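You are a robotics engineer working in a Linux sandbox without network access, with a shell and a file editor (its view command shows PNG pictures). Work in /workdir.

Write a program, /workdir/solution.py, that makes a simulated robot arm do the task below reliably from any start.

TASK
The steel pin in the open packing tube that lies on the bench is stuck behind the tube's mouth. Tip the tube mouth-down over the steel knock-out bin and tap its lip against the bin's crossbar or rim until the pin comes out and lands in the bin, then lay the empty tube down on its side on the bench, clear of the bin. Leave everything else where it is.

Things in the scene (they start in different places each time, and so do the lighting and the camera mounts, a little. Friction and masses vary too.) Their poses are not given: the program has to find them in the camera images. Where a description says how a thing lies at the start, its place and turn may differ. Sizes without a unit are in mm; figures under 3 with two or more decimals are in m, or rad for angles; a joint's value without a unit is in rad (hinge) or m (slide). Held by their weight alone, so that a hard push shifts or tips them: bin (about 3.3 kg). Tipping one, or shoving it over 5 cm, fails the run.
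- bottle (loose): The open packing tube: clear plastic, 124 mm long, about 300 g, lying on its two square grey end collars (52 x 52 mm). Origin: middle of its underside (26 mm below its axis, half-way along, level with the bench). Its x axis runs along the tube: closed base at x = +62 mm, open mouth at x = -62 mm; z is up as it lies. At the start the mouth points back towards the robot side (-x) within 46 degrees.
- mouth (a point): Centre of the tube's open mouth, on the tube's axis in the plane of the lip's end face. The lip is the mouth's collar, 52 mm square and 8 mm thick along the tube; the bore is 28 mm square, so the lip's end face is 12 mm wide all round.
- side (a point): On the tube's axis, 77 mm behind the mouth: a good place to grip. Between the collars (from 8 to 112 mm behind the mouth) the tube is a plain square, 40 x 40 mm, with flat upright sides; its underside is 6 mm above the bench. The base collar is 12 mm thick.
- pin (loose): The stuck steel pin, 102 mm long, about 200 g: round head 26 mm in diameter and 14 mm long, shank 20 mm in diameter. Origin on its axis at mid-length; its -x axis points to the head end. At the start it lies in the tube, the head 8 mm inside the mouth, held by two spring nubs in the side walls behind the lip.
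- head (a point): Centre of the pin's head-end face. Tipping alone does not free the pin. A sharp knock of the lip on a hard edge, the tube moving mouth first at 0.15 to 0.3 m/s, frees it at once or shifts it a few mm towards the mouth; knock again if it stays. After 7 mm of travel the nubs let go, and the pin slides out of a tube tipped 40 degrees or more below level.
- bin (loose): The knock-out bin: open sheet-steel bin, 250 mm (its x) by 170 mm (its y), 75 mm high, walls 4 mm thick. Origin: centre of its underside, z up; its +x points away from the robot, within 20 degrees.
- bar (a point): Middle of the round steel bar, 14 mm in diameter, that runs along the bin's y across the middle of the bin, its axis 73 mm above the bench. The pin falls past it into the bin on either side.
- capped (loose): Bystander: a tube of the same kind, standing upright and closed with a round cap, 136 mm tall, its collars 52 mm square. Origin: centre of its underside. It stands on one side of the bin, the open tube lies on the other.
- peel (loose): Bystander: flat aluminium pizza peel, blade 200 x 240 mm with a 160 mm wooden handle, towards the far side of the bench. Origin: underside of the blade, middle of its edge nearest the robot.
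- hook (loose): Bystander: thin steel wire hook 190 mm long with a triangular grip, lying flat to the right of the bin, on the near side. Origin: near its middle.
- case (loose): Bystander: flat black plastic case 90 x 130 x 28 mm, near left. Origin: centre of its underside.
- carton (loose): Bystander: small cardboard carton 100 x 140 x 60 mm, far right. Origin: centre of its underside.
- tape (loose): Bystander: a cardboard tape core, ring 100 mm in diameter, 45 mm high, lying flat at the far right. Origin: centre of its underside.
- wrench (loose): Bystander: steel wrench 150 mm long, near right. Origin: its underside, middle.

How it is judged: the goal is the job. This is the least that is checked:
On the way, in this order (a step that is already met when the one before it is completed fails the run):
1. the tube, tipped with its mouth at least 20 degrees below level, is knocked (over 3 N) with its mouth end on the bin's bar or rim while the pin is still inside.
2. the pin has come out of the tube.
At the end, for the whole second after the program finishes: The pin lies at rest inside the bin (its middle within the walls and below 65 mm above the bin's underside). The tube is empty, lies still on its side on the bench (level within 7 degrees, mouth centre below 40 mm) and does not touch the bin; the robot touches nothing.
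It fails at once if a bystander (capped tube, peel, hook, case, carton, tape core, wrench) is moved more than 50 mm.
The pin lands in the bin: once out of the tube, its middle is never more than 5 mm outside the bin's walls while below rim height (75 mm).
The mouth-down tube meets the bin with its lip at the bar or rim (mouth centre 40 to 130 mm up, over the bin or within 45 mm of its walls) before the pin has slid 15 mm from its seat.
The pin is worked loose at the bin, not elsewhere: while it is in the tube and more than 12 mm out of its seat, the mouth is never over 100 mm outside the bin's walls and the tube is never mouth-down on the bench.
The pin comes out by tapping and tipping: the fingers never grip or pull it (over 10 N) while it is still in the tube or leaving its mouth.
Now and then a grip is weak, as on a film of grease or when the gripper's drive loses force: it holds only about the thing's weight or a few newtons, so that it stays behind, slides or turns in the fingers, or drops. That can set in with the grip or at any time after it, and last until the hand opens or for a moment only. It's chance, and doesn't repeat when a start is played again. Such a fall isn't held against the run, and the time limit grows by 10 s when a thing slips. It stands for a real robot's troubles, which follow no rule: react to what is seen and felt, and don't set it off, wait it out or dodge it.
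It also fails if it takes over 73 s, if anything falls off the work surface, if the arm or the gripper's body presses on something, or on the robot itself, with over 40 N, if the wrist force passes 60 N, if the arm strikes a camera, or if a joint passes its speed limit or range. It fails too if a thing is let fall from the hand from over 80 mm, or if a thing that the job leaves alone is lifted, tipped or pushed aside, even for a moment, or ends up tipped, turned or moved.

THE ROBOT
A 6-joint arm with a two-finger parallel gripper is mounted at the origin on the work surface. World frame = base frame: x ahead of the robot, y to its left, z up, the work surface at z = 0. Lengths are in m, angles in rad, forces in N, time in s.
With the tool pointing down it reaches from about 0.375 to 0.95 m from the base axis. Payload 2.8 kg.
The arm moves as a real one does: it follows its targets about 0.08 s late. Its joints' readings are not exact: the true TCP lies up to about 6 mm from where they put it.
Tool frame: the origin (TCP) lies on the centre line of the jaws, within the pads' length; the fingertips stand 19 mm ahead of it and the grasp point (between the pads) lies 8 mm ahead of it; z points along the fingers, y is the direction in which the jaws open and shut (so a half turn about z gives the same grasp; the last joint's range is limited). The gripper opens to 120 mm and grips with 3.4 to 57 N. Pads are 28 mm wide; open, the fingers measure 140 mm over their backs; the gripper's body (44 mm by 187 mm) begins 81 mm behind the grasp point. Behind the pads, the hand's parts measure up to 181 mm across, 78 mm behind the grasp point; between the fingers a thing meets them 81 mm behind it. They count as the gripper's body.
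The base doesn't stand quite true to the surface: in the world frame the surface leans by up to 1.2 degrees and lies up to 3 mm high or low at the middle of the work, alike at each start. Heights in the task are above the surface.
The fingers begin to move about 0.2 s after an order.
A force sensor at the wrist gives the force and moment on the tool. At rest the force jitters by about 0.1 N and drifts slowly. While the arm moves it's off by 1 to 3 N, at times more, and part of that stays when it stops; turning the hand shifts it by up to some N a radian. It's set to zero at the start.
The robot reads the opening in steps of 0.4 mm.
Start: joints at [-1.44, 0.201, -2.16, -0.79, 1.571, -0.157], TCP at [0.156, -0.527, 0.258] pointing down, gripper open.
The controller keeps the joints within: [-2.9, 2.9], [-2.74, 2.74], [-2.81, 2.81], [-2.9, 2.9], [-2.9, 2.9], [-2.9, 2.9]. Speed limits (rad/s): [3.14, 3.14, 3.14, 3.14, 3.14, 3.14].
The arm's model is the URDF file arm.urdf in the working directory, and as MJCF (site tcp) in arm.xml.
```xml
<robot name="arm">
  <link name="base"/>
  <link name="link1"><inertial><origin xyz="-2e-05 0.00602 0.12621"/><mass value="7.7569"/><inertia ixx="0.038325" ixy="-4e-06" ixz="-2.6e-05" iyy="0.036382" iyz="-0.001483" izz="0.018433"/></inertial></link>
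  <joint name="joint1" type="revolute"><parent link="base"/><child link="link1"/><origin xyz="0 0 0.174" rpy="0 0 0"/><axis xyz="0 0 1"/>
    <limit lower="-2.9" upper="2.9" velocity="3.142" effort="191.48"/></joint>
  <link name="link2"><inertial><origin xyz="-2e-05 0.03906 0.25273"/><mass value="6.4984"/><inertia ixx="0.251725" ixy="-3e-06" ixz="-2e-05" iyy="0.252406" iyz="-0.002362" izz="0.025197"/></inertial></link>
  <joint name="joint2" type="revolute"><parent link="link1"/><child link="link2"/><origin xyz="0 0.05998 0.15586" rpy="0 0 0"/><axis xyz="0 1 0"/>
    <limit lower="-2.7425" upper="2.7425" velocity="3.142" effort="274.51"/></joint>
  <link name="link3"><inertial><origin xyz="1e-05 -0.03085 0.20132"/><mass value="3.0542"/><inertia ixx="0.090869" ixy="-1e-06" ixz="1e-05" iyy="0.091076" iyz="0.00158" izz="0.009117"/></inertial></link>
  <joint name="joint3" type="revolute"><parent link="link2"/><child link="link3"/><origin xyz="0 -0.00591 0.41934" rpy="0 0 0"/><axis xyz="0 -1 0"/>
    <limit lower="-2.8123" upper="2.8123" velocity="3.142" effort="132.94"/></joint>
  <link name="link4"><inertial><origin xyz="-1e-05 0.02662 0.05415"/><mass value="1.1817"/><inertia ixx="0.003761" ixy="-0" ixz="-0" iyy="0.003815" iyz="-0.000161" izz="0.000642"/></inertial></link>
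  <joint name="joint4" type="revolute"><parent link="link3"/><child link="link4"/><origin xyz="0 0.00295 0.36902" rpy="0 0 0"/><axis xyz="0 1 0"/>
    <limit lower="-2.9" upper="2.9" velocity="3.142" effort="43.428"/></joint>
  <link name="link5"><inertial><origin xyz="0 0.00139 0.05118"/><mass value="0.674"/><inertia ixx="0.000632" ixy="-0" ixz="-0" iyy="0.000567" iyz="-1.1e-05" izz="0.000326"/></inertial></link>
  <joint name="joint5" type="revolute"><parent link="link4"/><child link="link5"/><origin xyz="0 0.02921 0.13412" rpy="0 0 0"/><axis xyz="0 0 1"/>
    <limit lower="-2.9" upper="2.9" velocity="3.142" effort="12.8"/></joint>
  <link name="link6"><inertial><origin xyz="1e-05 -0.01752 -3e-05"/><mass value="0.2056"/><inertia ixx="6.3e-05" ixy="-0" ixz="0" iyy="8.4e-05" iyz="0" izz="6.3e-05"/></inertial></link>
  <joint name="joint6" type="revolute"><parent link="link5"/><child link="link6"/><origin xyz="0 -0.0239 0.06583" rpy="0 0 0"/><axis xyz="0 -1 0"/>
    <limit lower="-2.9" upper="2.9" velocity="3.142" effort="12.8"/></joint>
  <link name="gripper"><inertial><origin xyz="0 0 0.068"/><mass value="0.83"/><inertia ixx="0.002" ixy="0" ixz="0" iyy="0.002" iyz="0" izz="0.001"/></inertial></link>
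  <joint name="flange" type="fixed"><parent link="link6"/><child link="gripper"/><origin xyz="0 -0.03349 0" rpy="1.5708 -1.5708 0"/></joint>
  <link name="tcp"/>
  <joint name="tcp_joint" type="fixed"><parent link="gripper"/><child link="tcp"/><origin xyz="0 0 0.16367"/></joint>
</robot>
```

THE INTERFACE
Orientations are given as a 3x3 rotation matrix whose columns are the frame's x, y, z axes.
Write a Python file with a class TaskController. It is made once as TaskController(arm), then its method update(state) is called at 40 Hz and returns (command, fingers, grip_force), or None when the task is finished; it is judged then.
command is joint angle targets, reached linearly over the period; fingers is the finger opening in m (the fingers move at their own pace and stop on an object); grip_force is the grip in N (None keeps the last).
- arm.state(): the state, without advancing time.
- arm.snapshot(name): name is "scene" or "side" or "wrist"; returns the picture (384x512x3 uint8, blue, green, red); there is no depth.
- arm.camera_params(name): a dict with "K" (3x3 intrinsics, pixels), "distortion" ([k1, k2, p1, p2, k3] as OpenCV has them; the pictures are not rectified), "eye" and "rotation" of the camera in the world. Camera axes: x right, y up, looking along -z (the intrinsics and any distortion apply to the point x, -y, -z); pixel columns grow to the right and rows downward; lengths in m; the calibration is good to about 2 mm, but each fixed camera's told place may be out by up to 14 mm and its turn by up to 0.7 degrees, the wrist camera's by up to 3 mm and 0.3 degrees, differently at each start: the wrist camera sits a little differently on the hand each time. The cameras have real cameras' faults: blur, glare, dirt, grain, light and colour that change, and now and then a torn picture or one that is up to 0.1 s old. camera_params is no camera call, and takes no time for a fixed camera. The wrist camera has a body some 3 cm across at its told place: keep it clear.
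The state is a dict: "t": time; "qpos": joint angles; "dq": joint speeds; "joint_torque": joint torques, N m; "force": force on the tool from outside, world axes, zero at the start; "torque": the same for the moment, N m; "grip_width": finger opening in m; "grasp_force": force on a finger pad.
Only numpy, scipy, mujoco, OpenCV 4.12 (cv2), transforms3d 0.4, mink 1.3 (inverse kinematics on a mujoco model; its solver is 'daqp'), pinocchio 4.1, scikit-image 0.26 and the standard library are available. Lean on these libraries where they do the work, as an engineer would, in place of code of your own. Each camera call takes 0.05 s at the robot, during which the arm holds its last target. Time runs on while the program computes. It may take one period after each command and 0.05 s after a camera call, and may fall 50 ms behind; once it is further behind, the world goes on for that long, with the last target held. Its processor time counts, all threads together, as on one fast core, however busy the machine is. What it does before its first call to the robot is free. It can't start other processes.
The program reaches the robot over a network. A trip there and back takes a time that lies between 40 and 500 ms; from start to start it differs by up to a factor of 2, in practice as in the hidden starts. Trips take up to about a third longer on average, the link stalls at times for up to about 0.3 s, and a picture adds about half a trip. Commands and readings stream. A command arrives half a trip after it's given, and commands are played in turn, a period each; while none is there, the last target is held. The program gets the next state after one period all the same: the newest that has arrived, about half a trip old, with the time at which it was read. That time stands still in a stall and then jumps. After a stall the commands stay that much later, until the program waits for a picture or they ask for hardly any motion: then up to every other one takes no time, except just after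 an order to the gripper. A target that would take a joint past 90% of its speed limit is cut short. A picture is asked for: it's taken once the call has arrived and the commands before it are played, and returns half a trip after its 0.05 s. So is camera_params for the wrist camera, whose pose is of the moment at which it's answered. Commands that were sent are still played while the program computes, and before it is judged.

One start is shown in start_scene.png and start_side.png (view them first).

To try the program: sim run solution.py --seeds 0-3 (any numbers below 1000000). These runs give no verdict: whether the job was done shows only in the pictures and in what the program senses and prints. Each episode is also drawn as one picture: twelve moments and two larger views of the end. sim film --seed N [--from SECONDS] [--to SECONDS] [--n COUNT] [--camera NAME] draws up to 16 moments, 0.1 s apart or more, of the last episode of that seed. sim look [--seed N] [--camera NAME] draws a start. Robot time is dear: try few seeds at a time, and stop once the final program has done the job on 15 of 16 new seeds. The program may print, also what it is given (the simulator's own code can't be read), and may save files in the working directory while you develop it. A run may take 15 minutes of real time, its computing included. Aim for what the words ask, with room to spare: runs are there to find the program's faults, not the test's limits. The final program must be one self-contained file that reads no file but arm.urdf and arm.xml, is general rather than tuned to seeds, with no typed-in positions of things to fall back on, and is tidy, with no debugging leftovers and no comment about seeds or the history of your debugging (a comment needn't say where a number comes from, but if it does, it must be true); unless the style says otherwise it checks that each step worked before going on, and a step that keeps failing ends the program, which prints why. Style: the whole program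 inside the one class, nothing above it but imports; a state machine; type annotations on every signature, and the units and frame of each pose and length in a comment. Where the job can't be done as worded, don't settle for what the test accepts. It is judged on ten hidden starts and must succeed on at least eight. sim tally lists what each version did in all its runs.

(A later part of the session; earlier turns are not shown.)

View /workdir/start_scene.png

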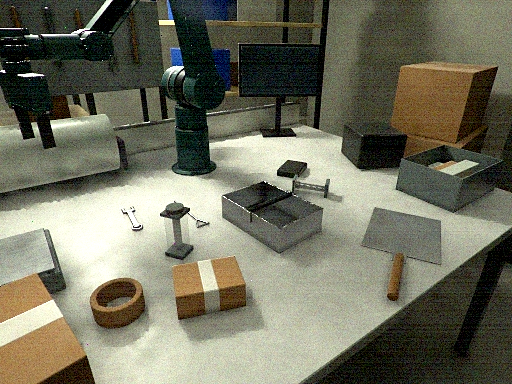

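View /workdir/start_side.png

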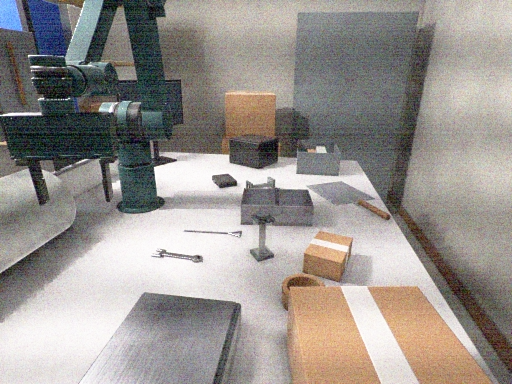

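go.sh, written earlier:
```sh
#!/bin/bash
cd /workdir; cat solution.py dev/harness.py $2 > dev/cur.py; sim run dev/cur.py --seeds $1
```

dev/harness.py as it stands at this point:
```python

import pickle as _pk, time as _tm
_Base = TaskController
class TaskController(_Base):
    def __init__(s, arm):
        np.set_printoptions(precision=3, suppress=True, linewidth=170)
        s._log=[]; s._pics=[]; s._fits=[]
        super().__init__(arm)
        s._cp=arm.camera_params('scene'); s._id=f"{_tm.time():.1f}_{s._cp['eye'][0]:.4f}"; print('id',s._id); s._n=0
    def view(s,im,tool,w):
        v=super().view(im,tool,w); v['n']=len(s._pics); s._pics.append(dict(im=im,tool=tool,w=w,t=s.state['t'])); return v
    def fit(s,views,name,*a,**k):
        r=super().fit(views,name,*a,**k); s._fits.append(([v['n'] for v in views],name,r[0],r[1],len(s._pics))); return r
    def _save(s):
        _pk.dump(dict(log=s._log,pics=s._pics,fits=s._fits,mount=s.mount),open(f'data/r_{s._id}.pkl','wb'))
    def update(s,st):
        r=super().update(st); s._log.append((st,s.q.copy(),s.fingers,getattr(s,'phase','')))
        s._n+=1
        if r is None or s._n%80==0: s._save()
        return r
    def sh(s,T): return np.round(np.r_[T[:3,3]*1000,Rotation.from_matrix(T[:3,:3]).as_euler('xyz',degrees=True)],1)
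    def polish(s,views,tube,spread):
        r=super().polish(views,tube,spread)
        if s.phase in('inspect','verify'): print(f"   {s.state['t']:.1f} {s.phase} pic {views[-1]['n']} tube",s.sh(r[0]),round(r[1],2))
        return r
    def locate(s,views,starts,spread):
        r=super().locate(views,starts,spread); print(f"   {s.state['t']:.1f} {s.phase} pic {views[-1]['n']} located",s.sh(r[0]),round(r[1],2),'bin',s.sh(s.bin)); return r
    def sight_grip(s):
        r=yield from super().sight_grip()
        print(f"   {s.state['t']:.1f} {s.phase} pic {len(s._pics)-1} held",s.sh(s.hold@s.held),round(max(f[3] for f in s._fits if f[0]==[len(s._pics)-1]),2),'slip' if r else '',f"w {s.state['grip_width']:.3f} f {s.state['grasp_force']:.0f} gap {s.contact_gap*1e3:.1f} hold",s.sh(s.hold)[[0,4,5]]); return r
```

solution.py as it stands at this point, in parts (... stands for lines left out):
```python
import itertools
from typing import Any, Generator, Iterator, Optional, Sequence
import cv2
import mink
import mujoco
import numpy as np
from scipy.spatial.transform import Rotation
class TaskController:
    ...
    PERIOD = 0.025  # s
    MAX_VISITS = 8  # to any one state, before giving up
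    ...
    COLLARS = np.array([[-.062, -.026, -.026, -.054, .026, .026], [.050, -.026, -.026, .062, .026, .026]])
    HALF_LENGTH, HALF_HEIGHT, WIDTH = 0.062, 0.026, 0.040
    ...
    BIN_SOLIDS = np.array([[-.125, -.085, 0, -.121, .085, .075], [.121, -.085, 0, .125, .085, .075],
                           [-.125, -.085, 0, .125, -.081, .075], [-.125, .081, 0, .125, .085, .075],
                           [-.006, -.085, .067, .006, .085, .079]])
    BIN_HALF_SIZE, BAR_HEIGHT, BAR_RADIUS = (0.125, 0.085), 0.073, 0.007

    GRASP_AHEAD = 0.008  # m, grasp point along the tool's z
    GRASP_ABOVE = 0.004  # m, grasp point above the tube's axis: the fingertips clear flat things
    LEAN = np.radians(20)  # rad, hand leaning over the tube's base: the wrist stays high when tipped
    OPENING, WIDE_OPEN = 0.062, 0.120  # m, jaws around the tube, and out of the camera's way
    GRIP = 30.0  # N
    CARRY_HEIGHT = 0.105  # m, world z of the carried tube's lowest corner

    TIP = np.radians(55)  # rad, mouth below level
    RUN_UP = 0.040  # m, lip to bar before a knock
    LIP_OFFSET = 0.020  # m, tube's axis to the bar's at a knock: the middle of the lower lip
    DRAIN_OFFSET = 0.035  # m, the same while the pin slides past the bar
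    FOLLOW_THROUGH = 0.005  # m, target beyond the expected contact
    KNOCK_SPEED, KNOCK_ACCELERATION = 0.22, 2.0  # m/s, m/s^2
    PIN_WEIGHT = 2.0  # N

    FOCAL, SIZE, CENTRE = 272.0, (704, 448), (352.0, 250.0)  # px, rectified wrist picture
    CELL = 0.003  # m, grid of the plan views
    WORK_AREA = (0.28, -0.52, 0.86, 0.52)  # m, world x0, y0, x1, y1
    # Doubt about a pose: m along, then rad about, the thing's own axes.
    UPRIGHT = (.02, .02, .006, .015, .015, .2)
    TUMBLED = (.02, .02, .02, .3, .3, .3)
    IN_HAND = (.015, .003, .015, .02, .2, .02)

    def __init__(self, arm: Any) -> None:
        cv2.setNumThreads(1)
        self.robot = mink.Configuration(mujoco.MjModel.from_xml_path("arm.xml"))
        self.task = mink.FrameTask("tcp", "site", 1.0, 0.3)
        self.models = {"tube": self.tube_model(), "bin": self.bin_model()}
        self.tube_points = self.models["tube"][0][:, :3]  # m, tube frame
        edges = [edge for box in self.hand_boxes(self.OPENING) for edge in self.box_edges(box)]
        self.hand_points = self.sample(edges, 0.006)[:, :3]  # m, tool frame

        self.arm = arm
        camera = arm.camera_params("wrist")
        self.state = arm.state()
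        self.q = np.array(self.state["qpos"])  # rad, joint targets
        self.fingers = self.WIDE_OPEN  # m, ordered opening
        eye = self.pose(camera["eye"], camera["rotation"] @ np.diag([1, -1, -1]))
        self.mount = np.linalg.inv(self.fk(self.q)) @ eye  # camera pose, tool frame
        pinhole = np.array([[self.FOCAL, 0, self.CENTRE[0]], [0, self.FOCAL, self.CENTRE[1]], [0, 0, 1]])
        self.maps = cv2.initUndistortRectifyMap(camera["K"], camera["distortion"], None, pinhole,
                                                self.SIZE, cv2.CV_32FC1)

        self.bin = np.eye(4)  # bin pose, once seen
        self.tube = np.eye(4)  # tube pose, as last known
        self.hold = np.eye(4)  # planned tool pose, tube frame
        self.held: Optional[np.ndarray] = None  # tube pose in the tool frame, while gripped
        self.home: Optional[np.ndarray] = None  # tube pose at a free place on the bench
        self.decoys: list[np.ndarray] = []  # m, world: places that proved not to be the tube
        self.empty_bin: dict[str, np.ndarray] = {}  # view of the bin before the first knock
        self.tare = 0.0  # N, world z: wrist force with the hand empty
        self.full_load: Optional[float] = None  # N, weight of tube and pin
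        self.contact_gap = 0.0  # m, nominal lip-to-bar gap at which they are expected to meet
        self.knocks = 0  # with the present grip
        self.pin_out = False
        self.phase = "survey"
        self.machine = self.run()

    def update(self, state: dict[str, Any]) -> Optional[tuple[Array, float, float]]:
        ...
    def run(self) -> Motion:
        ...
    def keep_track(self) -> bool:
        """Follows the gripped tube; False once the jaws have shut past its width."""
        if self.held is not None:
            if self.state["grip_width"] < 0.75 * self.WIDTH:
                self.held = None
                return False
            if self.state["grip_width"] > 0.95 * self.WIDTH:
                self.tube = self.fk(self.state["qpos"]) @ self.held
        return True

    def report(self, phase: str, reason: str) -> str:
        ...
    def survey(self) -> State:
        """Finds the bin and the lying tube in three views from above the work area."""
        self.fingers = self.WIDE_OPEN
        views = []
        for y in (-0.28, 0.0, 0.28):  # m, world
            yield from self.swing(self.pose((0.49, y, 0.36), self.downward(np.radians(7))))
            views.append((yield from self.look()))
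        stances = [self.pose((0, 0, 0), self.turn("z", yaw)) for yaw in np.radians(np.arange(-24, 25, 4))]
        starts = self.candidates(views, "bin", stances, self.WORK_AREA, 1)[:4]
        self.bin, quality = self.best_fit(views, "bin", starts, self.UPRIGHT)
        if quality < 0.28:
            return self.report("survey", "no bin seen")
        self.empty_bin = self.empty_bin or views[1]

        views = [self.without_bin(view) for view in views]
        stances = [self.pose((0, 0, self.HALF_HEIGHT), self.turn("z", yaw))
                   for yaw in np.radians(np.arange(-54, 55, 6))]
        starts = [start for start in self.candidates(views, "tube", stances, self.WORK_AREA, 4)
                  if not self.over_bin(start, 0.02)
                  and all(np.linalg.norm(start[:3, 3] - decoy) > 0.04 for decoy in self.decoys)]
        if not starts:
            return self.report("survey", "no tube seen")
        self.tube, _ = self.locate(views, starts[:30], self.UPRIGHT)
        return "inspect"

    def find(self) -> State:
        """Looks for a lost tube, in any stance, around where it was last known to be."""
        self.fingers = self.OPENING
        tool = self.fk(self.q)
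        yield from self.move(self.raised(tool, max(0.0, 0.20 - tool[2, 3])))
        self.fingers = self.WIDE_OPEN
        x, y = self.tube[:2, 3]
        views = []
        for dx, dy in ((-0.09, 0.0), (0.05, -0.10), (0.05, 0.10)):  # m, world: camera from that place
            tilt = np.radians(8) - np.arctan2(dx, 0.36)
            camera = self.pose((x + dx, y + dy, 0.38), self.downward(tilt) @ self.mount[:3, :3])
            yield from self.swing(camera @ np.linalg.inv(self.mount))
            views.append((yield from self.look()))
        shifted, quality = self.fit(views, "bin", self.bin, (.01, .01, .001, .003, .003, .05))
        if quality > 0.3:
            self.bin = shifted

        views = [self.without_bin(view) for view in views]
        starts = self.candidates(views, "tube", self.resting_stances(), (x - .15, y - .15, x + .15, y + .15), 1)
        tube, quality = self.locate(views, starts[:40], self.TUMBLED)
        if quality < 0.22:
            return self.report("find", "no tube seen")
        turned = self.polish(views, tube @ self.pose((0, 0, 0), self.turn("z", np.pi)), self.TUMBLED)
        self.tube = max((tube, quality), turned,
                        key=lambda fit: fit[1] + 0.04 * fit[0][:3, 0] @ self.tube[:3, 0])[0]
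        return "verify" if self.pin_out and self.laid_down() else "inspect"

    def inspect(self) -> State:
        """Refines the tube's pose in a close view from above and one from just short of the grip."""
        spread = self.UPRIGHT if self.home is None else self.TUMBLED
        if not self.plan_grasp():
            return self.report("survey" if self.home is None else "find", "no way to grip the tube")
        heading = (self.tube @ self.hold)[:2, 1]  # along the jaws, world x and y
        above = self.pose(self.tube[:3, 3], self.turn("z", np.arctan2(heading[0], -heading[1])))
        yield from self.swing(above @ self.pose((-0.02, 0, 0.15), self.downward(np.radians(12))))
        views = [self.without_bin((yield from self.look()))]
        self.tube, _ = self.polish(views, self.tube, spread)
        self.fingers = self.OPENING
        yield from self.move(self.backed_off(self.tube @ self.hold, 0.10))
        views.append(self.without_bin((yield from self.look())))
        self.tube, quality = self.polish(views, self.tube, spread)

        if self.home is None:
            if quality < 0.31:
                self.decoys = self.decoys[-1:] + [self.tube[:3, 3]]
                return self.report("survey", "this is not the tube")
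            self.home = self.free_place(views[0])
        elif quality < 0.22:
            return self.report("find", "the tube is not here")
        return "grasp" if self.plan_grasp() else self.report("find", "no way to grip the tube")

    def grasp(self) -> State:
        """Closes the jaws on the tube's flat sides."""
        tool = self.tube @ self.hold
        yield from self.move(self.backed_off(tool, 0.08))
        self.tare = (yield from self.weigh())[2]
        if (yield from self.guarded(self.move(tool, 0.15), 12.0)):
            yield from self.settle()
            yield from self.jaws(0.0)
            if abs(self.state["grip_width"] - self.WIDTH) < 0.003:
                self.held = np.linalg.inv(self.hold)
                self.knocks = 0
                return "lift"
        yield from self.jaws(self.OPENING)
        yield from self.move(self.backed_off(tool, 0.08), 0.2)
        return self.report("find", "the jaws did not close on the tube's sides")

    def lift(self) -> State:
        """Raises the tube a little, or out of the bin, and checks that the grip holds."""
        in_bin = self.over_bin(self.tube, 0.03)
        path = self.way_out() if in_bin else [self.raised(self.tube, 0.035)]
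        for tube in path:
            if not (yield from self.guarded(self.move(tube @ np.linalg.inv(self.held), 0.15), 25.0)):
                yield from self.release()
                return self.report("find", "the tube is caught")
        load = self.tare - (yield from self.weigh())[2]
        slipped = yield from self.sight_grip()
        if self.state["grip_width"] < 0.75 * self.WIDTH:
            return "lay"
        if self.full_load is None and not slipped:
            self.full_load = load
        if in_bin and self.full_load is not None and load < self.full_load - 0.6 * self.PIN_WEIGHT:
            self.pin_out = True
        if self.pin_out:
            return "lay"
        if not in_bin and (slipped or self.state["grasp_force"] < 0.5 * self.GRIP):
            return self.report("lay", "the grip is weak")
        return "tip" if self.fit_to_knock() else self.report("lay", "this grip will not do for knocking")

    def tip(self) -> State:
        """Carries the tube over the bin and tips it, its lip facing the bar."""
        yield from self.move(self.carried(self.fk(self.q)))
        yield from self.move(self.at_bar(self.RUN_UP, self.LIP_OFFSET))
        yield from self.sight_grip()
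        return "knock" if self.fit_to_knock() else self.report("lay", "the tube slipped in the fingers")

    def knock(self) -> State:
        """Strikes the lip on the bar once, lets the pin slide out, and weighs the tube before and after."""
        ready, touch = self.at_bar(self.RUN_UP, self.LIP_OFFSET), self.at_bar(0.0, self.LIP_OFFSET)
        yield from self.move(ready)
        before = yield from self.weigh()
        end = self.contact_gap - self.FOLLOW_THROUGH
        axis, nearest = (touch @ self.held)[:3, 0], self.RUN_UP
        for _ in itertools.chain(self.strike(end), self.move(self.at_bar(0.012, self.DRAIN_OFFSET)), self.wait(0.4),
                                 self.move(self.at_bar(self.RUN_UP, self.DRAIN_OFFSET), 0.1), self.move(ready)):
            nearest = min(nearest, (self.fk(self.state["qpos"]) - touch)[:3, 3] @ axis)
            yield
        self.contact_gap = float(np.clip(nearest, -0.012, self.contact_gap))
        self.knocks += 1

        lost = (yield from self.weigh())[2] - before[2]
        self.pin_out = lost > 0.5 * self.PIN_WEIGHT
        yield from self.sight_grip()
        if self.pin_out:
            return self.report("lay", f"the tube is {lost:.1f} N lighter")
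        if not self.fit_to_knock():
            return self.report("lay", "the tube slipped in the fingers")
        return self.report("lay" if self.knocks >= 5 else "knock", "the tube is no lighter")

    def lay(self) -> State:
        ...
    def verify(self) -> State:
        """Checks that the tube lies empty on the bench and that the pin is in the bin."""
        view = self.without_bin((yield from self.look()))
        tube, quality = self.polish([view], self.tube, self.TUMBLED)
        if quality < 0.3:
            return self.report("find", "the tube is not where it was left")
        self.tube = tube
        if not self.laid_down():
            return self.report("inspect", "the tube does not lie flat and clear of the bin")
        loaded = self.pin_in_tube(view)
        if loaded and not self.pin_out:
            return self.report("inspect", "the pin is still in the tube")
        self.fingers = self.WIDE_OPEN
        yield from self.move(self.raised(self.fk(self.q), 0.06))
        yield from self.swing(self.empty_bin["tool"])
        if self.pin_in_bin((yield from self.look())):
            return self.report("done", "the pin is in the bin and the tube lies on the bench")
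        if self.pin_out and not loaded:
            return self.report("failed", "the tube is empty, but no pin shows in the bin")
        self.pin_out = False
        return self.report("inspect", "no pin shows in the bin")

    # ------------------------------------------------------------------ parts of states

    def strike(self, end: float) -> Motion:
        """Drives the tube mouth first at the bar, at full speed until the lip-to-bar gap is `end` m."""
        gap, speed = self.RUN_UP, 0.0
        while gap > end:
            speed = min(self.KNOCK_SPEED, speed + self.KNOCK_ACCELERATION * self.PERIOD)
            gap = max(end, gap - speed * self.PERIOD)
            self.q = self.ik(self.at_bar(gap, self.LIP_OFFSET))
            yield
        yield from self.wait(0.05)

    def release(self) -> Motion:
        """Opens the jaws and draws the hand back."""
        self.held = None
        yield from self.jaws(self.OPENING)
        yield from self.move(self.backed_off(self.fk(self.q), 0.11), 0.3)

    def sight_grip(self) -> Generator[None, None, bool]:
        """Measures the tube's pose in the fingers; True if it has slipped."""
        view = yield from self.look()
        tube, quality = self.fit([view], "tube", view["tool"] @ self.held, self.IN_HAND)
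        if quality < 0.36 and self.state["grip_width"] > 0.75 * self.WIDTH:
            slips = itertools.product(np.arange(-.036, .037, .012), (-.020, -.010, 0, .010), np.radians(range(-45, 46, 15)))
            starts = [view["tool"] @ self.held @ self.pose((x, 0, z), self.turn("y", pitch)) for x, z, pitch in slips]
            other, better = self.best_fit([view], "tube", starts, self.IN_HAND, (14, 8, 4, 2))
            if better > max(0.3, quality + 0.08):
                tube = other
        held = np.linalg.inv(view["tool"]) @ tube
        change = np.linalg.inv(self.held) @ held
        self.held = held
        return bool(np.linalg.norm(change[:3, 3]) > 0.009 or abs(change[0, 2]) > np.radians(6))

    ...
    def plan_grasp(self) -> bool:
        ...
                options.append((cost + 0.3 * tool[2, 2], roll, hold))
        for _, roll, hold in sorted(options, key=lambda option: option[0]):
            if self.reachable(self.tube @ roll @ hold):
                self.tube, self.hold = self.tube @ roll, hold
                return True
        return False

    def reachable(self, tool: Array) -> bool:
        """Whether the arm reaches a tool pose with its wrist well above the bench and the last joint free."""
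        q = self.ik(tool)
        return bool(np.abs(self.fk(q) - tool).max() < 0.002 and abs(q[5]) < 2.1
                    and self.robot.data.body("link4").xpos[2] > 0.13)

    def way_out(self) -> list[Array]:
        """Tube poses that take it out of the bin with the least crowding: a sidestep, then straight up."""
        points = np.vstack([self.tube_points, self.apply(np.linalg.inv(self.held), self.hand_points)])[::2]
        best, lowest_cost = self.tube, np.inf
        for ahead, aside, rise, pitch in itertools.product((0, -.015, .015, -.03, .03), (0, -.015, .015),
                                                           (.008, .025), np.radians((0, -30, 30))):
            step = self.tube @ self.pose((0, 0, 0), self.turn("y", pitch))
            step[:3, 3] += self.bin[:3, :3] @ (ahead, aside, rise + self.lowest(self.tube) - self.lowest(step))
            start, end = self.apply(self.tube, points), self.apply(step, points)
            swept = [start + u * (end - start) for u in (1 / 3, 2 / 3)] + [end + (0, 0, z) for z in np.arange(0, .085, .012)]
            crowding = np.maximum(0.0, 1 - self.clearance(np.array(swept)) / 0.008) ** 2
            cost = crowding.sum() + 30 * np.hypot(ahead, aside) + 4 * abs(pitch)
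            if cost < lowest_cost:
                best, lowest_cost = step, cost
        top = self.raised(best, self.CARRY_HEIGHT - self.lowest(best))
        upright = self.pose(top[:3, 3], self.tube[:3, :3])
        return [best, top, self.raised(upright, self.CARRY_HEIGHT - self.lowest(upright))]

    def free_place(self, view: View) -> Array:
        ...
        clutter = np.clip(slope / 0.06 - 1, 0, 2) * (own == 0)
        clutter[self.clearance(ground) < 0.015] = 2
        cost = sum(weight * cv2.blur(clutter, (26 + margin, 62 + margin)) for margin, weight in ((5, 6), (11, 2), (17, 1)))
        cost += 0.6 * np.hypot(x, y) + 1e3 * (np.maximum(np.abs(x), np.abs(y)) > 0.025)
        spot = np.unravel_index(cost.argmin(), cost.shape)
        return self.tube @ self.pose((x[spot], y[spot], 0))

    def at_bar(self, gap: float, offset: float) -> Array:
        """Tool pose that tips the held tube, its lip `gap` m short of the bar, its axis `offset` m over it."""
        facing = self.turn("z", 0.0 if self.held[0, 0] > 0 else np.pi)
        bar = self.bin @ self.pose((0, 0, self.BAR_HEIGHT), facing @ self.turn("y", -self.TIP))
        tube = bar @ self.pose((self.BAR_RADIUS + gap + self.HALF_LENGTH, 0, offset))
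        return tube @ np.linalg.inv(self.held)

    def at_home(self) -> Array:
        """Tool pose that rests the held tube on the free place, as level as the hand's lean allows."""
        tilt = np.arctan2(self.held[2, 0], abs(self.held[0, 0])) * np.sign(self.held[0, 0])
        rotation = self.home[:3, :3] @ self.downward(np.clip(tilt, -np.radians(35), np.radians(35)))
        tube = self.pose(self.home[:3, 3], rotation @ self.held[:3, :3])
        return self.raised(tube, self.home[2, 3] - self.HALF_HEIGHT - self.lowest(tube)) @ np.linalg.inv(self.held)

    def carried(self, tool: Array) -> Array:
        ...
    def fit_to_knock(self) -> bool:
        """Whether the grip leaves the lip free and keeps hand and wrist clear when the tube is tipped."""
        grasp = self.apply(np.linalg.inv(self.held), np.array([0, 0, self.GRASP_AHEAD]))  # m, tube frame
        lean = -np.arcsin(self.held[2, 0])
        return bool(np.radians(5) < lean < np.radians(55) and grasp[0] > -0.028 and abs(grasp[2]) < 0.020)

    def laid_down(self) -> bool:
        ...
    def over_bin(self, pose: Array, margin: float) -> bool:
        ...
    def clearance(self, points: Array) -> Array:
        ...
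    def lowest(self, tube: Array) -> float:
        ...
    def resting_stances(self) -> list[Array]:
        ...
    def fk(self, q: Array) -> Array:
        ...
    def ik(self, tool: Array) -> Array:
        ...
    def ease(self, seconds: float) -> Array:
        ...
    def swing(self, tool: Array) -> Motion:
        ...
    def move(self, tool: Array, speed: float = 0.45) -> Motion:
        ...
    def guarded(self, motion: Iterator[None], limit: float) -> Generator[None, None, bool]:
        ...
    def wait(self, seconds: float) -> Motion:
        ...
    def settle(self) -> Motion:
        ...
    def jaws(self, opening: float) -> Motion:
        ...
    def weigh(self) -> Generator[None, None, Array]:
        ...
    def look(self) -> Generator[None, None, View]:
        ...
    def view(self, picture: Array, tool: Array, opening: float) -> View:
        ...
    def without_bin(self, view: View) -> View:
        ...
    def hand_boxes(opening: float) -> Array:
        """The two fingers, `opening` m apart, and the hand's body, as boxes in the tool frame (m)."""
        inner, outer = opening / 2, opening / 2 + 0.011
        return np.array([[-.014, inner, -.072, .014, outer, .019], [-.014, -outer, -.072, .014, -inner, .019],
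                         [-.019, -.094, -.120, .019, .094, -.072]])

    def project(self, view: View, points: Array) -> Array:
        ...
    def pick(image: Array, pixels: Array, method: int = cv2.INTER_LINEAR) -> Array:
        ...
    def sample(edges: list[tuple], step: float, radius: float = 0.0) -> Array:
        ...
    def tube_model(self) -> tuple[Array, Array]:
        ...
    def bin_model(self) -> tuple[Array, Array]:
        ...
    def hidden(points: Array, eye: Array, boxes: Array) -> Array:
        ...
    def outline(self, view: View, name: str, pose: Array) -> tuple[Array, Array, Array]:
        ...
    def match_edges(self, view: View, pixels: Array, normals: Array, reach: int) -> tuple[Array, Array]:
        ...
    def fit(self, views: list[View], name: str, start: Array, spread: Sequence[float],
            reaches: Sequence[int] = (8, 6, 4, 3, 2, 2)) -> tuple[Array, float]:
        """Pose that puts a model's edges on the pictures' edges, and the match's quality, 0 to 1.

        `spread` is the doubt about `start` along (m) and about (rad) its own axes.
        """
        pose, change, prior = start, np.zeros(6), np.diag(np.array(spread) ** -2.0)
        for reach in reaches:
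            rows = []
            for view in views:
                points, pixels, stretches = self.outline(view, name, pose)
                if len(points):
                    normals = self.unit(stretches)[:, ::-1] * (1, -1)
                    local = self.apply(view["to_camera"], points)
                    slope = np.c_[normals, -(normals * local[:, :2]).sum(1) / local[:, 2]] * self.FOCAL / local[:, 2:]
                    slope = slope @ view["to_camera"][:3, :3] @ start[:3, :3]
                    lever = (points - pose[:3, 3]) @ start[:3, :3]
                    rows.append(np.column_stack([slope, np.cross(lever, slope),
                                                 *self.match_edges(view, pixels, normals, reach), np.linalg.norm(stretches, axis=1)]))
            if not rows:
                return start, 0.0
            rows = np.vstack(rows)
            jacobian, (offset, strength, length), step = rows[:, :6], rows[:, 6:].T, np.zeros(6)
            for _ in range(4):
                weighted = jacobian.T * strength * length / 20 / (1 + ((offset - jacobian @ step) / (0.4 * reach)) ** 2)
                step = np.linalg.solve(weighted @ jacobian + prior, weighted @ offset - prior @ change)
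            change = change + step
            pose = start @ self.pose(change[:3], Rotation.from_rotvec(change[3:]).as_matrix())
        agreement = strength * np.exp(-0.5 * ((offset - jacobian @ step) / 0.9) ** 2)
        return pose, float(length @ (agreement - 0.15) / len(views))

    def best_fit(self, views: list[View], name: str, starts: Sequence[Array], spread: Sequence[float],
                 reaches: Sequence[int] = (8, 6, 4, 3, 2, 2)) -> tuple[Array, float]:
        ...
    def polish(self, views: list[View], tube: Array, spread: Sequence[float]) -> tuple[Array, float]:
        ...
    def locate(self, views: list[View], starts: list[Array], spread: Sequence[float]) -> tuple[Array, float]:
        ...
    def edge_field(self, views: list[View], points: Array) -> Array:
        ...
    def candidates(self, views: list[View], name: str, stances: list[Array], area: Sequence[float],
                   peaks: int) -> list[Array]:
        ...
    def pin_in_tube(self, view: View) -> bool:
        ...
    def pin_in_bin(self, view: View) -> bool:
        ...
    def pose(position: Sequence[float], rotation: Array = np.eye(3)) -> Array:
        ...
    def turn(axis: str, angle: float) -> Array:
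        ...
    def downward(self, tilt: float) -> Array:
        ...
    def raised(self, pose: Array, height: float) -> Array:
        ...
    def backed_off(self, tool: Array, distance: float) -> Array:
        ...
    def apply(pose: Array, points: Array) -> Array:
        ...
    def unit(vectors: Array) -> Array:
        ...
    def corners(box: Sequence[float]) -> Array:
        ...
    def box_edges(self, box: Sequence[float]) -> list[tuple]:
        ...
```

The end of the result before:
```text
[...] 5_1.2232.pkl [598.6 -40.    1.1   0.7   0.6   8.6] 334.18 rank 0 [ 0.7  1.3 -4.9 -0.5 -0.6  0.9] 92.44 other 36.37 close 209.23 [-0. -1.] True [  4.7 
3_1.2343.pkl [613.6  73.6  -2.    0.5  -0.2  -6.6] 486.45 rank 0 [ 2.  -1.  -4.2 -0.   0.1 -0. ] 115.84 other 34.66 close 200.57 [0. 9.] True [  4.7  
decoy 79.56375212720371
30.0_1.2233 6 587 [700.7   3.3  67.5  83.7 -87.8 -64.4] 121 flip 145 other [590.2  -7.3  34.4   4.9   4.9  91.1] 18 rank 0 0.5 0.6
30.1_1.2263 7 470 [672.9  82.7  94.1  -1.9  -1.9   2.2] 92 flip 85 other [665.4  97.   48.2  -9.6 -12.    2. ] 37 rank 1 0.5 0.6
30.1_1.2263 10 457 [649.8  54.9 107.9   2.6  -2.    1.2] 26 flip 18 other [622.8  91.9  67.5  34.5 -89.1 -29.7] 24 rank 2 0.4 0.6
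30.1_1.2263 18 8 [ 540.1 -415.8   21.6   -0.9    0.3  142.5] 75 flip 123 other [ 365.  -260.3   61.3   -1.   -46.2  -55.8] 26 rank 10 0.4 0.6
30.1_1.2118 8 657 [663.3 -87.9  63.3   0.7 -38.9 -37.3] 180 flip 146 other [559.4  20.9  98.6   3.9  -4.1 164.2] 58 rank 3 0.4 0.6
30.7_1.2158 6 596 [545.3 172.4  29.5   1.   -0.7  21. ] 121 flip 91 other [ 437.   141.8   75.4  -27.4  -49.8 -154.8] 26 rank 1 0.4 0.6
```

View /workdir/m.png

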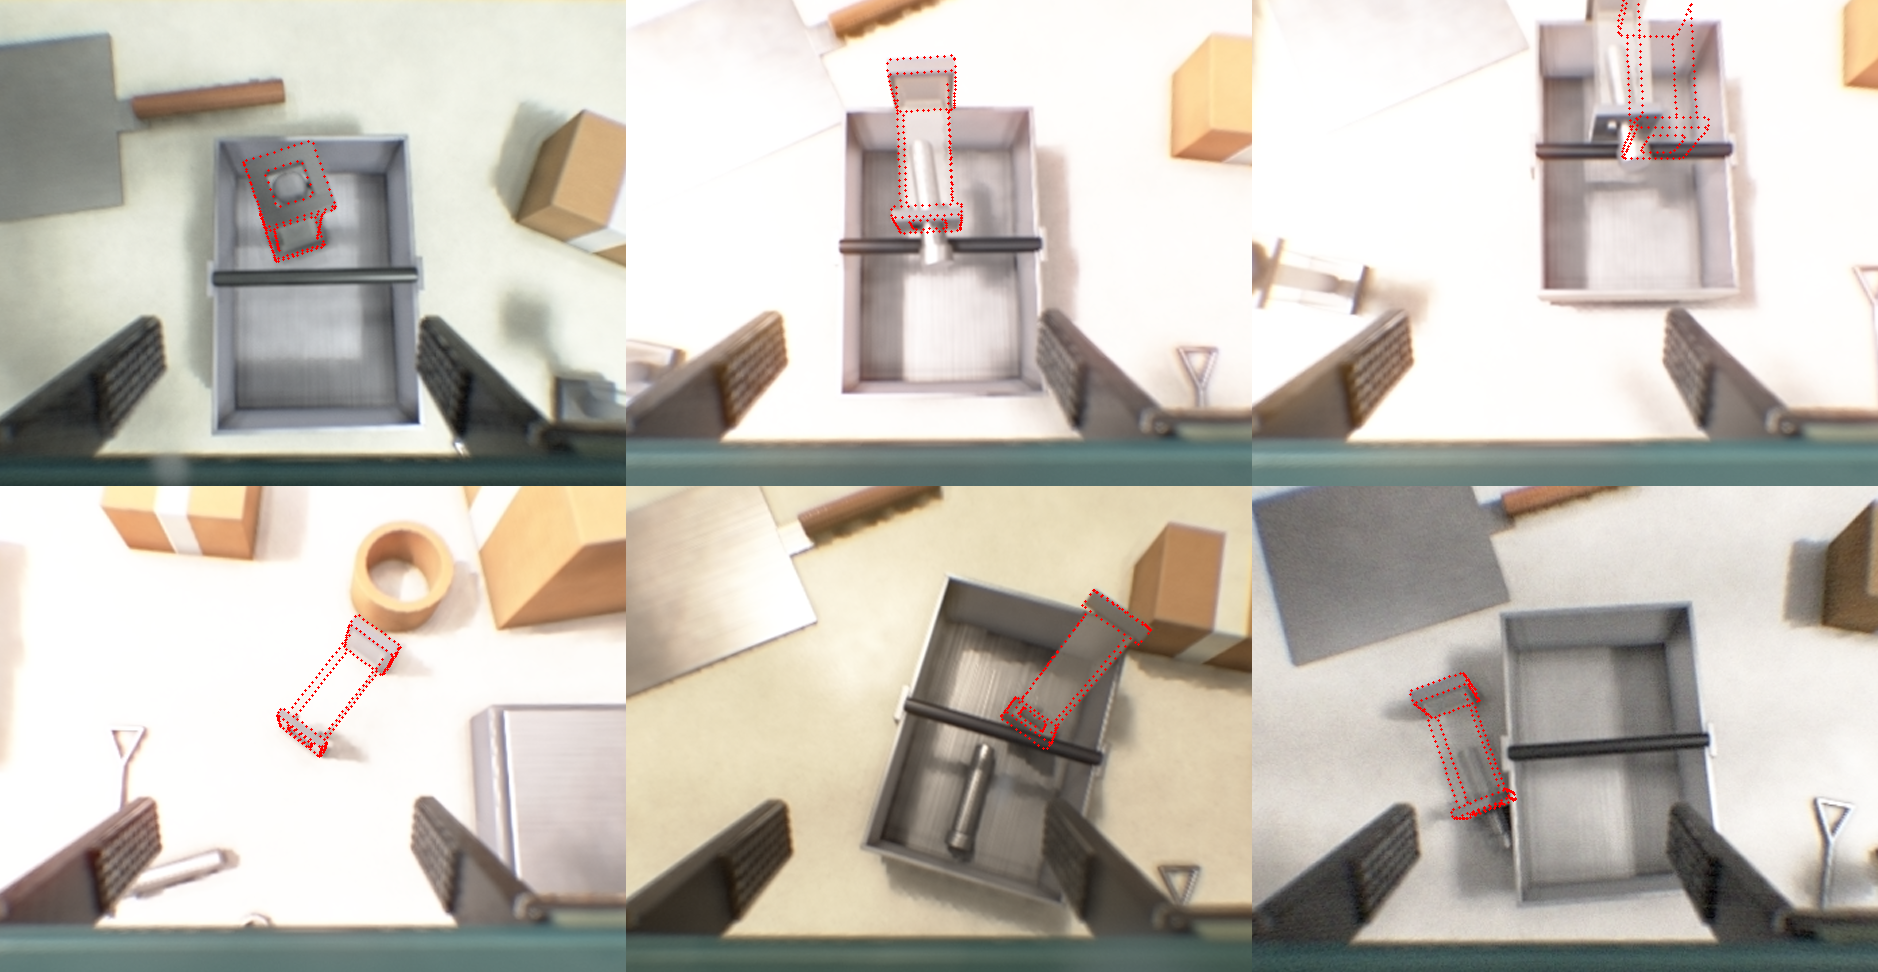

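```bash
cd /workdir; python - <<'E'
s=open('solution.py').read()
def rep(a,b,n=1):
    global s
    assert s.count(a)==n,(s.count(a),a)
    s=s.replace(a,b)
def between(a,b,new):
    global s
    i=s.index(a); j=s.index(b,i); s=s[:i]+new+s[j:]
rep('''    OPENING, WIDE_OPEN = 0.062, 0.120  # m, jaws around the tube, and out of the camera's way
''','''    WIDE_OPEN = 0.120  # m, jaws out of the camera's way
    # Grips: place along the tube's x (m), width there (m), opening on the way in (m), cost of choosing it.
    GRIPS = [(along, 0.040, opening, 12 * abs(along - 0.002) + 30 * (0.062 - opening))
             for along in (.002, -.010, .014, -.022, .026) for opening in (0.062, 0.050)]
    GRIPS += [(0.056, 0.052, 0.070, 0.9), (-0.058, 0.052, 0.070, 1.3)]
''')
rep('''    TIP = np.radians(55)  # rad, mouth below level
''','''    TIP = np.radians(55)  # rad, mouth below level
    SHALLOW_TIP = np.radians(26)  # rad, too little for a loose pin to run out readily
''')
rep('''        edges = [edge for box in self.hand_boxes(self.OPENING) for edge in self.box_edges(box)]
        self.hand_points = self.sample(edges, 0.006)[:, :3]  # m, tool frame
''','''        self.hand_points = {  # m, tool frame, by opening
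            opening: self.sample([edge for box in self.hand_boxes(opening) for edge in self.box_edges(box)], .006)[:, :3]
            for opening in {grip[2] for grip in self.GRIPS}}
''')
rep('''        self.held: Optional''','''        _, self.width, self.opening, _ = self.GRIPS[0]  # m, of the planned grip
        self.held: Optional''')
rep('''        self.pin_out = False
        self.phase''','''        self.fell = False  # since the last knock: the fall may have loosened the pin
        self.pin_out = False
        self.phase''')
rep('''                self.held = None
                return False''','''                self.held, self.fell = None, True
                return False''')
rep("self.bin, quality = self.best_fit(views, \"bin\", starts, self.UPRIGHT)\n        if quality < 0.28:","self.bin, support = self.best_fit(views, \"bin\", starts, self.UPRIGHT)\n        if support < self.BIN_SEEN:")
rep('''    # Doubt about a pose''','''    BIN_SEEN, TUBE_SEEN, TUBE_GLIMPSED = 180.0, 120.0, 55.0  # px of edge per view that a fit must explain
    # Doubt about a pose''')
rep('''        self.fingers = self.OPENING
        tool = self.fk(self.q)''','''        self.fingers = self.opening
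        tool = self.fk(self.q)''')
rep("shifted, quality = self.fit","shifted, support = self.fit"); rep("        if quality > 0.3:\n            self.bin","        if support > self.BIN_SEEN:\n            self.bin")
between("        tube, quality = self.locate(views, starts[:40]","    def grasp(",'''        fit = self.locate(views, starts[:40], self.TUMBLED)
        end_for_end = self.polish(views, fit[0] @ self.pose((0, 0, 0), self.turn("z", np.pi)), self.TUMBLED)
        tube, support = max(fit, end_for_end, key=lambda fit: fit[1] + 4 * fit[0][:3, 0] @ self.tube[:3, 0])
        if support < self.TUBE_GLIMPSED:
            self.tube = self.pose((self.tube[:3, 3] + tube[:3, 3]) / 2, self.tube[:3, :3])
            return self.report("find", "no tube seen")
        self.tube = tube
        return "inspect"

    def inspect(self) -> State:
        """Refines the tube's pose in a close view from above and one from just short of the grip."""
        first = self.home is None
        if not self.plan_grasp():
            return self.mistaken("no way to grip the tube")
        jaws = (self.tube @ self.hold)[:3, 1]  # direction, world
        above = self.pose(self.tube[:3, 3], self.turn("z", np.arctan2(jaws[0], -jaws[1])))
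        yield from self.swing(above @ self.pose((-0.02, 0, 0.15), self.downward(np.radians(12))))
        views = [self.without_bin((yield from self.look()))]
        self.tube, _ = self.polish(views, self.tube, self.UPRIGHT)
        self.fingers = self.opening
        yield from self.move(self.backed_off(self.tube @ self.hold, 0.10))
        views.append(self.without_bin((yield from self.look())))
        self.tube, support = self.polish(views, self.tube, self.UPRIGHT if first else self.TUMBLED)
        if support < (self.TUBE_SEEN if first else self.TUBE_GLIMPSED):
            return self.mistaken("the tube is not here")
        if first:
            self.home = self.free_place(views[0])
        if self.pin_out and self.laid_down():
            return "verify"
        return "grasp" if self.plan_grasp() else self.mistaken("no way to grip the tube")

''')
rep('''        tool = self.tube @ self.hold
        yield from self.move(self.backed_off(tool, 0.08))
''','''        tool = self.tube @ self.hold
        self.fingers = self.opening
        yield from self.move(self.backed_off(tool, 0.09))
        yield from self.jaws(self.opening)
''')
rep('''self.state["grip_width"] - self.WIDTH) < 0.003''','''self.state["grip_width"] - self.width) < 0.003''')
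rep("self.jaws(self.OPENING)","self.jaws(self.opening)",2)
rep('''        if self.state["grip_width"] < 0.75 * self.WIDTH:
            return "lay"
''','')
rep('''        yield from self.move(self.at_bar(self.RUN_UP, self.LIP_OFFSET))
        yield from self.sight_grip()''','''        yield from self.move(self.carried(self.at_bar(self.RUN_UP, self.LIP_OFFSET, shallow=True)))
        yield from self.move(self.at_bar(self.RUN_UP, self.LIP_OFFSET, shallow=self.fell))
        yield from self.sight_grip()''')
between('''        """Strikes the lip on the bar once''','''            nearest = min(''','''        """Strikes the lip on the bar once, lets the pin slide out, and weighs the tube before and after.

        After a fall the stroke is shallow, so that a loose pin does not leave before the first weighing.
        """
        ready = self.at_bar(self.RUN_UP, self.LIP_OFFSET, shallow=self.fell)
        touch = self.at_bar(0.0, self.LIP_OFFSET, shallow=self.fell)
        yield from self.move(ready)
        before = yield from self.weigh()
        axis, nearest = (touch @ self.held)[:3, 0], self.RUN_UP
        for _ in itertools.chain(self.strike(ready, axis, self.RUN_UP - self.contact_gap + self.FOLLOW_THROUGH),
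                                 self.move(self.at_bar(0.012, self.DRAIN_OFFSET)), self.wait(0.4),
                                 self.move(self.at_bar(self.RUN_UP, self.DRAIN_OFFSET), 0.1), self.move(ready)):
''')
rep('''        self.knocks += 1
''','''        self.knocks, self.fell = self.knocks + 1, False
''')
between('''        tube, quality = self.polish([view], self.tube''','''            return self.report("find", "the tube is not where''','''        tube, support = self.polish([view], self.tube, self.TUMBLED)
        if support < self.TUBE_SEEN:
''')
between("    def strike(","    def release(",'''    def mistaken(self, reason: str) -> str:
        """Goes back to searching; a first guess that failed is passed over in the next two surveys."""
        if self.home is not None:
            return self.report("find", reason)
        self.decoys = self.decoys[-1:] + [self.tube[:3, 3]]
        return self.report("survey", reason)

    def strike(self, ready: Array, axis: Array, length: float) -> Motion:
        """From a tool pose, drives `length` m against a world direction, arriving at full speed."""
        travel, speed = 0.0, 0.0
        while travel < length:
            speed = min(self.KNOCK_SPEED, speed + self.KNOCK_ACCELERATION * self.PERIOD)
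            travel = min(length, travel + speed * self.PERIOD)
            self.q = self.ik(self.pose(-travel * axis) @ ready)
            yield
        yield from self.wait(0.05)

''')
between("        tube, quality = self.fit([view]","    def reachable(",'''        yield
        expected = view["tool"] @ self.held
        tube, support = self.fit([view], "tube", expected, self.IN_HAND)
        if support < 1.5 * self.TUBE_SEEN:
            slips = itertools.product(np.arange(-.036, .037, .012), (-.02, -.01, 0, .01), np.radians(range(-45, 46, 15)))
            needed = max(self.TUBE_SEEN, 1.25 * support + 20)
            for x, z, pitch in slips:
                start = expected @ self.pose((x, 0, z), self.turn("y", pitch))
                other, better = self.fit([view], "tube", start, self.IN_HAND, (14, 8, 4, 2))
                if better > needed and self.between_collars(np.linalg.inv(other) @ view["tool"], -0.005):
                    tube, support, needed = other, better, better
        if support < self.TUBE_GLIMPSED:
            return True
        self.held = np.linalg.inv(view["tool"]) @ tube
        change = np.linalg.inv(expected) @ tube
        return bool(np.hypot(change[0, 3], change[2, 3]) > 0.008 or abs(change[0, 2]) > np.radians(6))

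    # ------------------------------------------------------------------ planning

    def plan_grasp(self) -> bool:
        """Picks the reachable grip that is nearest the working one and clear of bin and bench."""
        options = []
        for quarter, flip, lean, (along, width, opening, cost) in itertools.product(
                range(4), (0, 1), np.radians((20, 35, 0, -20, -35)), self.GRIPS):
            tube = self.tube @ self.pose((0, 0, 0), self.turn("x", quarter * np.pi / 2))
            rotation = self.downward(-lean) @ self.turn("z", flip * np.pi)
            hold = self.backed_off(self.pose((along, 0, self.GRASP_ABOVE), rotation), self.GRASP_AHEAD)
            tool = tube @ hold
            if tool[2, 2] > -0.5 or (width == self.WIDTH and not self.between_collars(hold, 0.005)):
                continue
            hand = self.apply(tool, self.hand_points[opening])
            room = self.clearance(np.array([hand - back * tool[:3, 2] for back in (0, .015, .03, .05, .08)])).min()
            if room > 0.0015 and hand[:, 2].min() > self.lowest(tube) + 0.005:
                cost += abs(lean - self.LEAN) + 0.6 * flip + 0.3 * tool[2, 2] + 120 * max(0.0, 0.008 - room)
                options.append((cost, tube, hold, width, opening))
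        for _, tube, hold, width, opening in sorted(options, key=lambda option: option[0]):
            if self.reachable(tube @ hold):
                self.tube, self.hold, self.width, self.opening = tube, hold, width, opening
                return True
        return False

    def between_collars(self, hold: Array, margin: float) -> bool:
        """Whether a tool pose in the tube frame has the pads on the flat sides, `margin` m from the collars."""
        x, _, z = self.apply(hold, np.array([0, 0, self.GRASP_AHEAD]))
        lean = np.arctan2(-hold[0, 2], -hold[2, 2])
        offset = max(abs(x + 0.002), abs(x + 0.002 + (0.022 - z) * np.tan(lean)))  # m, from the sides' middle
        return bool(-0.022 < z < 0.028 and abs(lean) < 1.4 and offset + 0.014 / np.cos(lean) < 0.052 - margin)

''')
rep("self.apply(np.linalg.inv(self.held), self.hand_points)])[::2]","self.apply(np.linalg.inv(self.held), self.hand_points[self.opening])])[::2]")
between("    def at_bar(","        tube = bar @",'''    def lean(self) -> float:
        """How far the hand leans over the held tube's base (rad)."""
        return float(-np.arcsin(self.held[2, 0]))

    def at_bar(self, gap: float, offset: float, shallow: bool = False) -> Array:
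        """Tool pose that tips the held tube, its lip `gap` m short of the bar, its axis `offset` m over it."""
        tip = self.SHALLOW_TIP if shallow else min(self.TIP, self.lean() + np.radians(44))
        facing = self.turn("z", 0.0 if self.held[0, 0] > 0 else np.pi)
        bar = self.bin @ self.pose((0, 0, self.BAR_HEIGHT), facing @ self.turn("y", -tip))
''')
rep("tilt = np.arctan2(self.held[2, 0], abs(self.held[0, 0])) * np.sign(self.held[0, 0])","tilt = -self.lean() * np.sign(self.held[0, 0])")
rep('''        lean = -np.arcsin(self.held[2, 0])
        return bool(np.radians(5) < lean < np.radians(55) and''','''        return bool(np.radians(-3) < self.lean() < np.radians(60) and''')
rep('''"""Pose that puts a model's edges on the pictures' edges, and the match's quality, 0 to 1.
''','''"""Pose that puts a model's edges on the pictures' edges, and its support: px of edge explained per view.
''')
rep("inner, outer = opening / 2, opening / 2 + 0.011","inner, outer = opening / 2, opening / 2 + 0.010")
open('solution.py','w').write(s)
E
sed -i 's/round(r\[1\],2)/round(r[1])/g; s/==\[len(s._pics)-1\]),2)/==[len(s._pics)-1]))/' dev/harness.py; grep -n "quality\|OPENING" solution.py
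cd dev/q; touch 2_tip_2.0_open_0.5 3_knock_1.2_open_0.5 5_lay_0.2_open_0.5 6_lift_0_open_0.6; cd ../..; dev/go.sh 21,31,32,33 dev/fault.py
```

```text
seed 21: stopped at 83.00 s: out of time (83.0 s, 7.01 s of it while the program computed)
  peaks (forces smoothed over 0.04 s; joint_speed as a share of its limit): {'wrist_N': 51.87, 'joint_speed': 0.74}
  printed:
    id 1799215059.8_1.2118
    FAULT ['tip', '2.0', 'open', '0.5']
       4.8 survey pic 2 located [550.4 246.2  26.5  -0.4   0.3 -35.2] 115 bin [608.6 -22.4  -2.1   0.5   0.2 -16.1]
       7.6 inspect pic 3 tube [549.1 246.1  33.4  -0.4   0.2 -35.4] 220
       9.1 inspect pic 4 tube [549.5 245.8  29.9   0.    0.6 -35.2] 245
       14.0 lift pic 5 held [ 1.2  0.9 -0.4  0.  -0.2 -0.1] 203  w 0.040 f 30 gap 0.0 hold [ 4.7 20.   0. ]
     16.9 s  tip -> find: the tube has left the fingers
       21.9 find pic 8 located [663.1 -42.2  26.9  -1.    5.8 163.3] 95 bin [607.2 -22.5   0.4   0.6   0.2 -16. ]
       24.6 inspect pic 9 tube [652.6 -40.   28.8   0.8  -3.4 -16.5] 135
       26.3 inspect pic 10 tube [652.7 -39.9  26.4  -0.   -2.  -16.5] 142
     31.8 s  lift -> find: the tube is caught
       37.8 find pic 13 located [ 571.9   -3.9   69.3  174.5  -88.  -100.8] 64 bin [603.9 -21.7   1.    0.6   0.2 -16.4]
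       41.3 inspect pic 14 tube [569.1 -11.8  62.5 163.7 -88.2 -90.1] 26
       43.2 inspect pic 15 tube [567.5 -17.3  61.2 171.  -88.6 -97.3] 41
     43.2 s  inspect -> find: the tube is not here
       49.8 find pic 18 located [655.1 -37.7  28.6  -1.3  -0.1 163.9] 116 bin [604.2 -21.6   0.9   0.6   0.2 -16.3]
       52.7 inspect pic 19 tube [656.1 -38.9  30.    1.1  -0.3 -16.3] 89
       54.4 inspect pic 20 tube [656.2 -39.3  30.6  -0.8   1.7 -16.4] 117
     60.2 s  lift -> find: the tube is caught
       66.2 find pic 23 located [643.9 -38.5  60.   -0.  -36.4 -14.6] 140 bin [604.4 -22.4   0.6   0.7   0.2 -16.2]
       68.8 inspect pic 24 tube [642.3 -39.2  63.2   0.3 -36.  -15.2] 189
       70.0 inspect pic 25 tube [642.3 -38.8  62.4  -0.3 -35.8 -15.4] 189
       76.9 lift pic 26 held [-0.1  0.9  2.1  0.2  0.4 -0. ] 259  w 0.040 f 30 gap 0.0 hold [ 4.7 20.   0. ]
       79.9 lay pic 27 held [-0.3  0.7  1.9  0.3  1.   0.1] 207  w 0.040 f 30 gap 0.0 hold [ 4.7 20.   0. ]
seed 31: ran (48.72 s, 2.76 s of it while the program computed)
  peaks (forces smoothed over 0.04 s; joint_speed as a share of its limit): {'wrist_N': 17.86, 'joint_speed': 0.68}
  printed:
    id 1799215060.5_1.2196
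    FAULT ['lift', '0', 'open', '0.6']
       4.8 survey pic 2 located [ 506.1 -370.3   24.3    0.1    0.   -29. ] 74 bin [658.1 -79.4  -0.5   0.3   0.3  -1.2]
       8.1 inspect pic 3 tube [ 505.5 -369.4   27.9    0.4    0.   -29.5] 163
       9.9 inspect pic 4 tube [ 505.7 -369.5   23.2    0.5    0.2  -29.6] 210
     14.2 s  lift -> find: the tube has left the fingers
       20.0 find pic 7 located [ 504.4 -367.8   23.8   -4.5   -0.5  150.7] 126 bin [657.8 -79.7  -0.4   0.4   0.3  -0.9]
       22.6 inspect pic 8 tube [ 501.9 -367.8   26.     1.4    0.8  -29.5] 191
       24.3 inspect pic 9 tube [ 502.1 -368.1   22.4    0.7    0.5  -29.6] 213
       28.9 lift pic 10 held [-0.  -1.2  1.4 -0.4 -0.2 -0. ] 199  w 0.040 f 30 gap 0.0 hold [ 4.7 20.   0. ]
       32.5 tip pic 11 held [ 0.2 -1.2  1.6 -0.6 -0.4 -0.1] 195  w 0.040 f 30 gap 0.0 hold [ 4.7 20.   0. ]
       37.3 knock pic 12 held [ 0.3 -1.3  1.7 -0.4 -0.5 -0.1] 246  w 0.040 f 30 gap -12.0 hold [ 4.7 20.   0. ]
     37.3 s  knock -> lay: the tube is 2.0 N lighter
       40.6 lay pic 13 held [ 0.1 -1.2  1.3 -0.2 -0.3 -0.1] 253  w 0.040 f 30 gap -12.0 hold [ 4.7 20.   0. ]
       45.0 verify pic 14 tube [ 504.4 -375.6   23.6    0.4    0.2  -29.7] 348
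     47.3 s  verify -> done: the pin is in the bin and the tube lies on the bench
seed 32: ran (50.92 s, 2.68 s of it while the program computed)
  peaks (forces smoothed over 0.04 s; joint_speed as a share of its limit): {'wrist_N': 16.85, 'joint_speed': 0.78}
  printed:
    id 1799215060.5_1.2405
    FAULT ['lay', '0.2', 'open', '0.5']
       5.0 survey pic 2 located [633.  328.1  30.5  -0.2  -0.4  15.4] 99 bin [529.  122.9  -0.4   1.   -0.5  -7.1]
       7.9 inspect pic 3 tube [629.1 326.   34.1   0.   -0.4  15.8] 200
       9.7 inspect pic 4 tube [629.5 326.2  30.6   0.7   0.1  15.7] 258
       14.8 lift pic 5 held [-0.   1.4  1.2  0.1 -0.4 -0.3] 249  w 0.040 f 30 gap 0.0 hold [ 4.7 20.   0. ]
       18.0 tip pic 6 held [ 1.   1.4  2.7  0.4 -1.2 -0.3] 211  w 0.040 f 30 gap 0.0 hold [ 4.7 20.   0. ]
       22.0 knock pic 7 held [ 1.2  1.3  2.5  0.3 -1.1 -0.3] 243  w 0.040 f 30 gap 0.0 hold [ 4.7 20.   0. ]
     22.0 s  knock -> lay: the tube is 2.1 N lighter
     23.2 s  lay -> find: the tube has left the fingers
       29.3 find pic 10 located [595.2 112.6  65.5   1.5 -39.5   8.6] 169 bin [526.9 122.    1.9   1.   -0.5  -7. ]
       32.2 inspect pic 11 tube [594.6 112.1  67.8   1.6 -39.3   8.5] 220
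       33.4 inspect pic 12 tube [594.7 112.2  69.1   1.4 -39.5   8.7] 226
       38.9 lift pic 13 held [-0.7  1.3  0.8 -0.1 -0.4 -0.3] 241  w 0.040 f 30 gap 0.0 hold [ 4.7 20.   0. ]
       42.0 lay pic 14 held [-1.9  1.5 -0.5 -0.3  0.1 -0.3] 289  w 0.040 f 30 gap 0.0 hold [ 4.7 20.   0. ]
       46.7 verify pic 15 tube [631.3 335.8  31.4   1.4   0.1  15.5] 418
     49.5 s  verify -> done: the pin is in the bin and the tube lies on the bench
seed 33: ran (44.58 s, 2.83 s of it while the program computed)
  peaks (forces smoothed over 0.04 s; joint_speed as a share of its limit): {'wrist_N': 14.16, 'joint_speed': 0.78}
  printed:
    id 1799215060.4_1.2278
    FAULT ['knock', '1.2', 'open', '0.5']
       4.7 survey pic 2 located [ 517.7 -323.3   22.5   -0.1    0.6    4.4] 103 bin [549.5  35.7  -1.1   1.3   0.   -9.9]
       8.0 inspect pic 3 tube [ 516.6 -322.8   25.5   -0.2    0.7    4.1] 196
       9.6 inspect pic 4 tube [ 516.9 -322.4   22.1    0.     0.3    4. ] 219
       14.1 lift pic 5 held [-1.2  1.1  0.5  0.1 -0.1 -0.4] 237  w 0.040 f 30 gap 0.0 hold [ 4.7 20.   0. ]
       17.8 tip pic 6 held [ 0.3  0.9  2.   0.2  0.5 -0.4] 204  w 0.040 f 30 gap 0.0 hold [ 4.7 20.   0. ]
     19.9 s  knock -> find: the tube has left the fingers
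       24.7 find pic 9 located [618.8  18.4  62.6   0.4 -39.4  33.6] 143 bin [547.5  35.    0.6   1.2   0.1  -9.7]
       27.7 inspect pic 10 tube [616.9  19.3  65.8   0.9 -39.7  32.8] 197
       28.7 inspect pic 11 tube [616.8  19.2  65.6   0.8 -39.7  33. ] 198
       33.9 lift pic 12 held [-0.1  0.9  1.8 -0.  -0.3 -0.3] 234  w 0.040 f 30 gap 0.0 hold [ 4.7 20.   0. ]
       37.1 lay pic 13 held [-1.3  1.1  0.5  0.   0.3 -0.2] 272  w 0.040 f 30 gap 0.0 hold [ 4.7 20.   0. ]
       41.0 verify pic 14 tube [ 520.5 -325.7   22.8    0.6    0.1    3.9] 303
     43.2 s  verify -> done: the pin is in the bin and the tube lies on the bench
seed 21 drawn, picture: /workdir/pics/film_31_21.png
seed 31 drawn, picture: /workdir/pics/film_31_31.png
seed 32 drawn, picture: /workdir/pics/film_31_32.png
seed 33 drawn, picture: /workdir/pics/film_31_33.png
4 run
```

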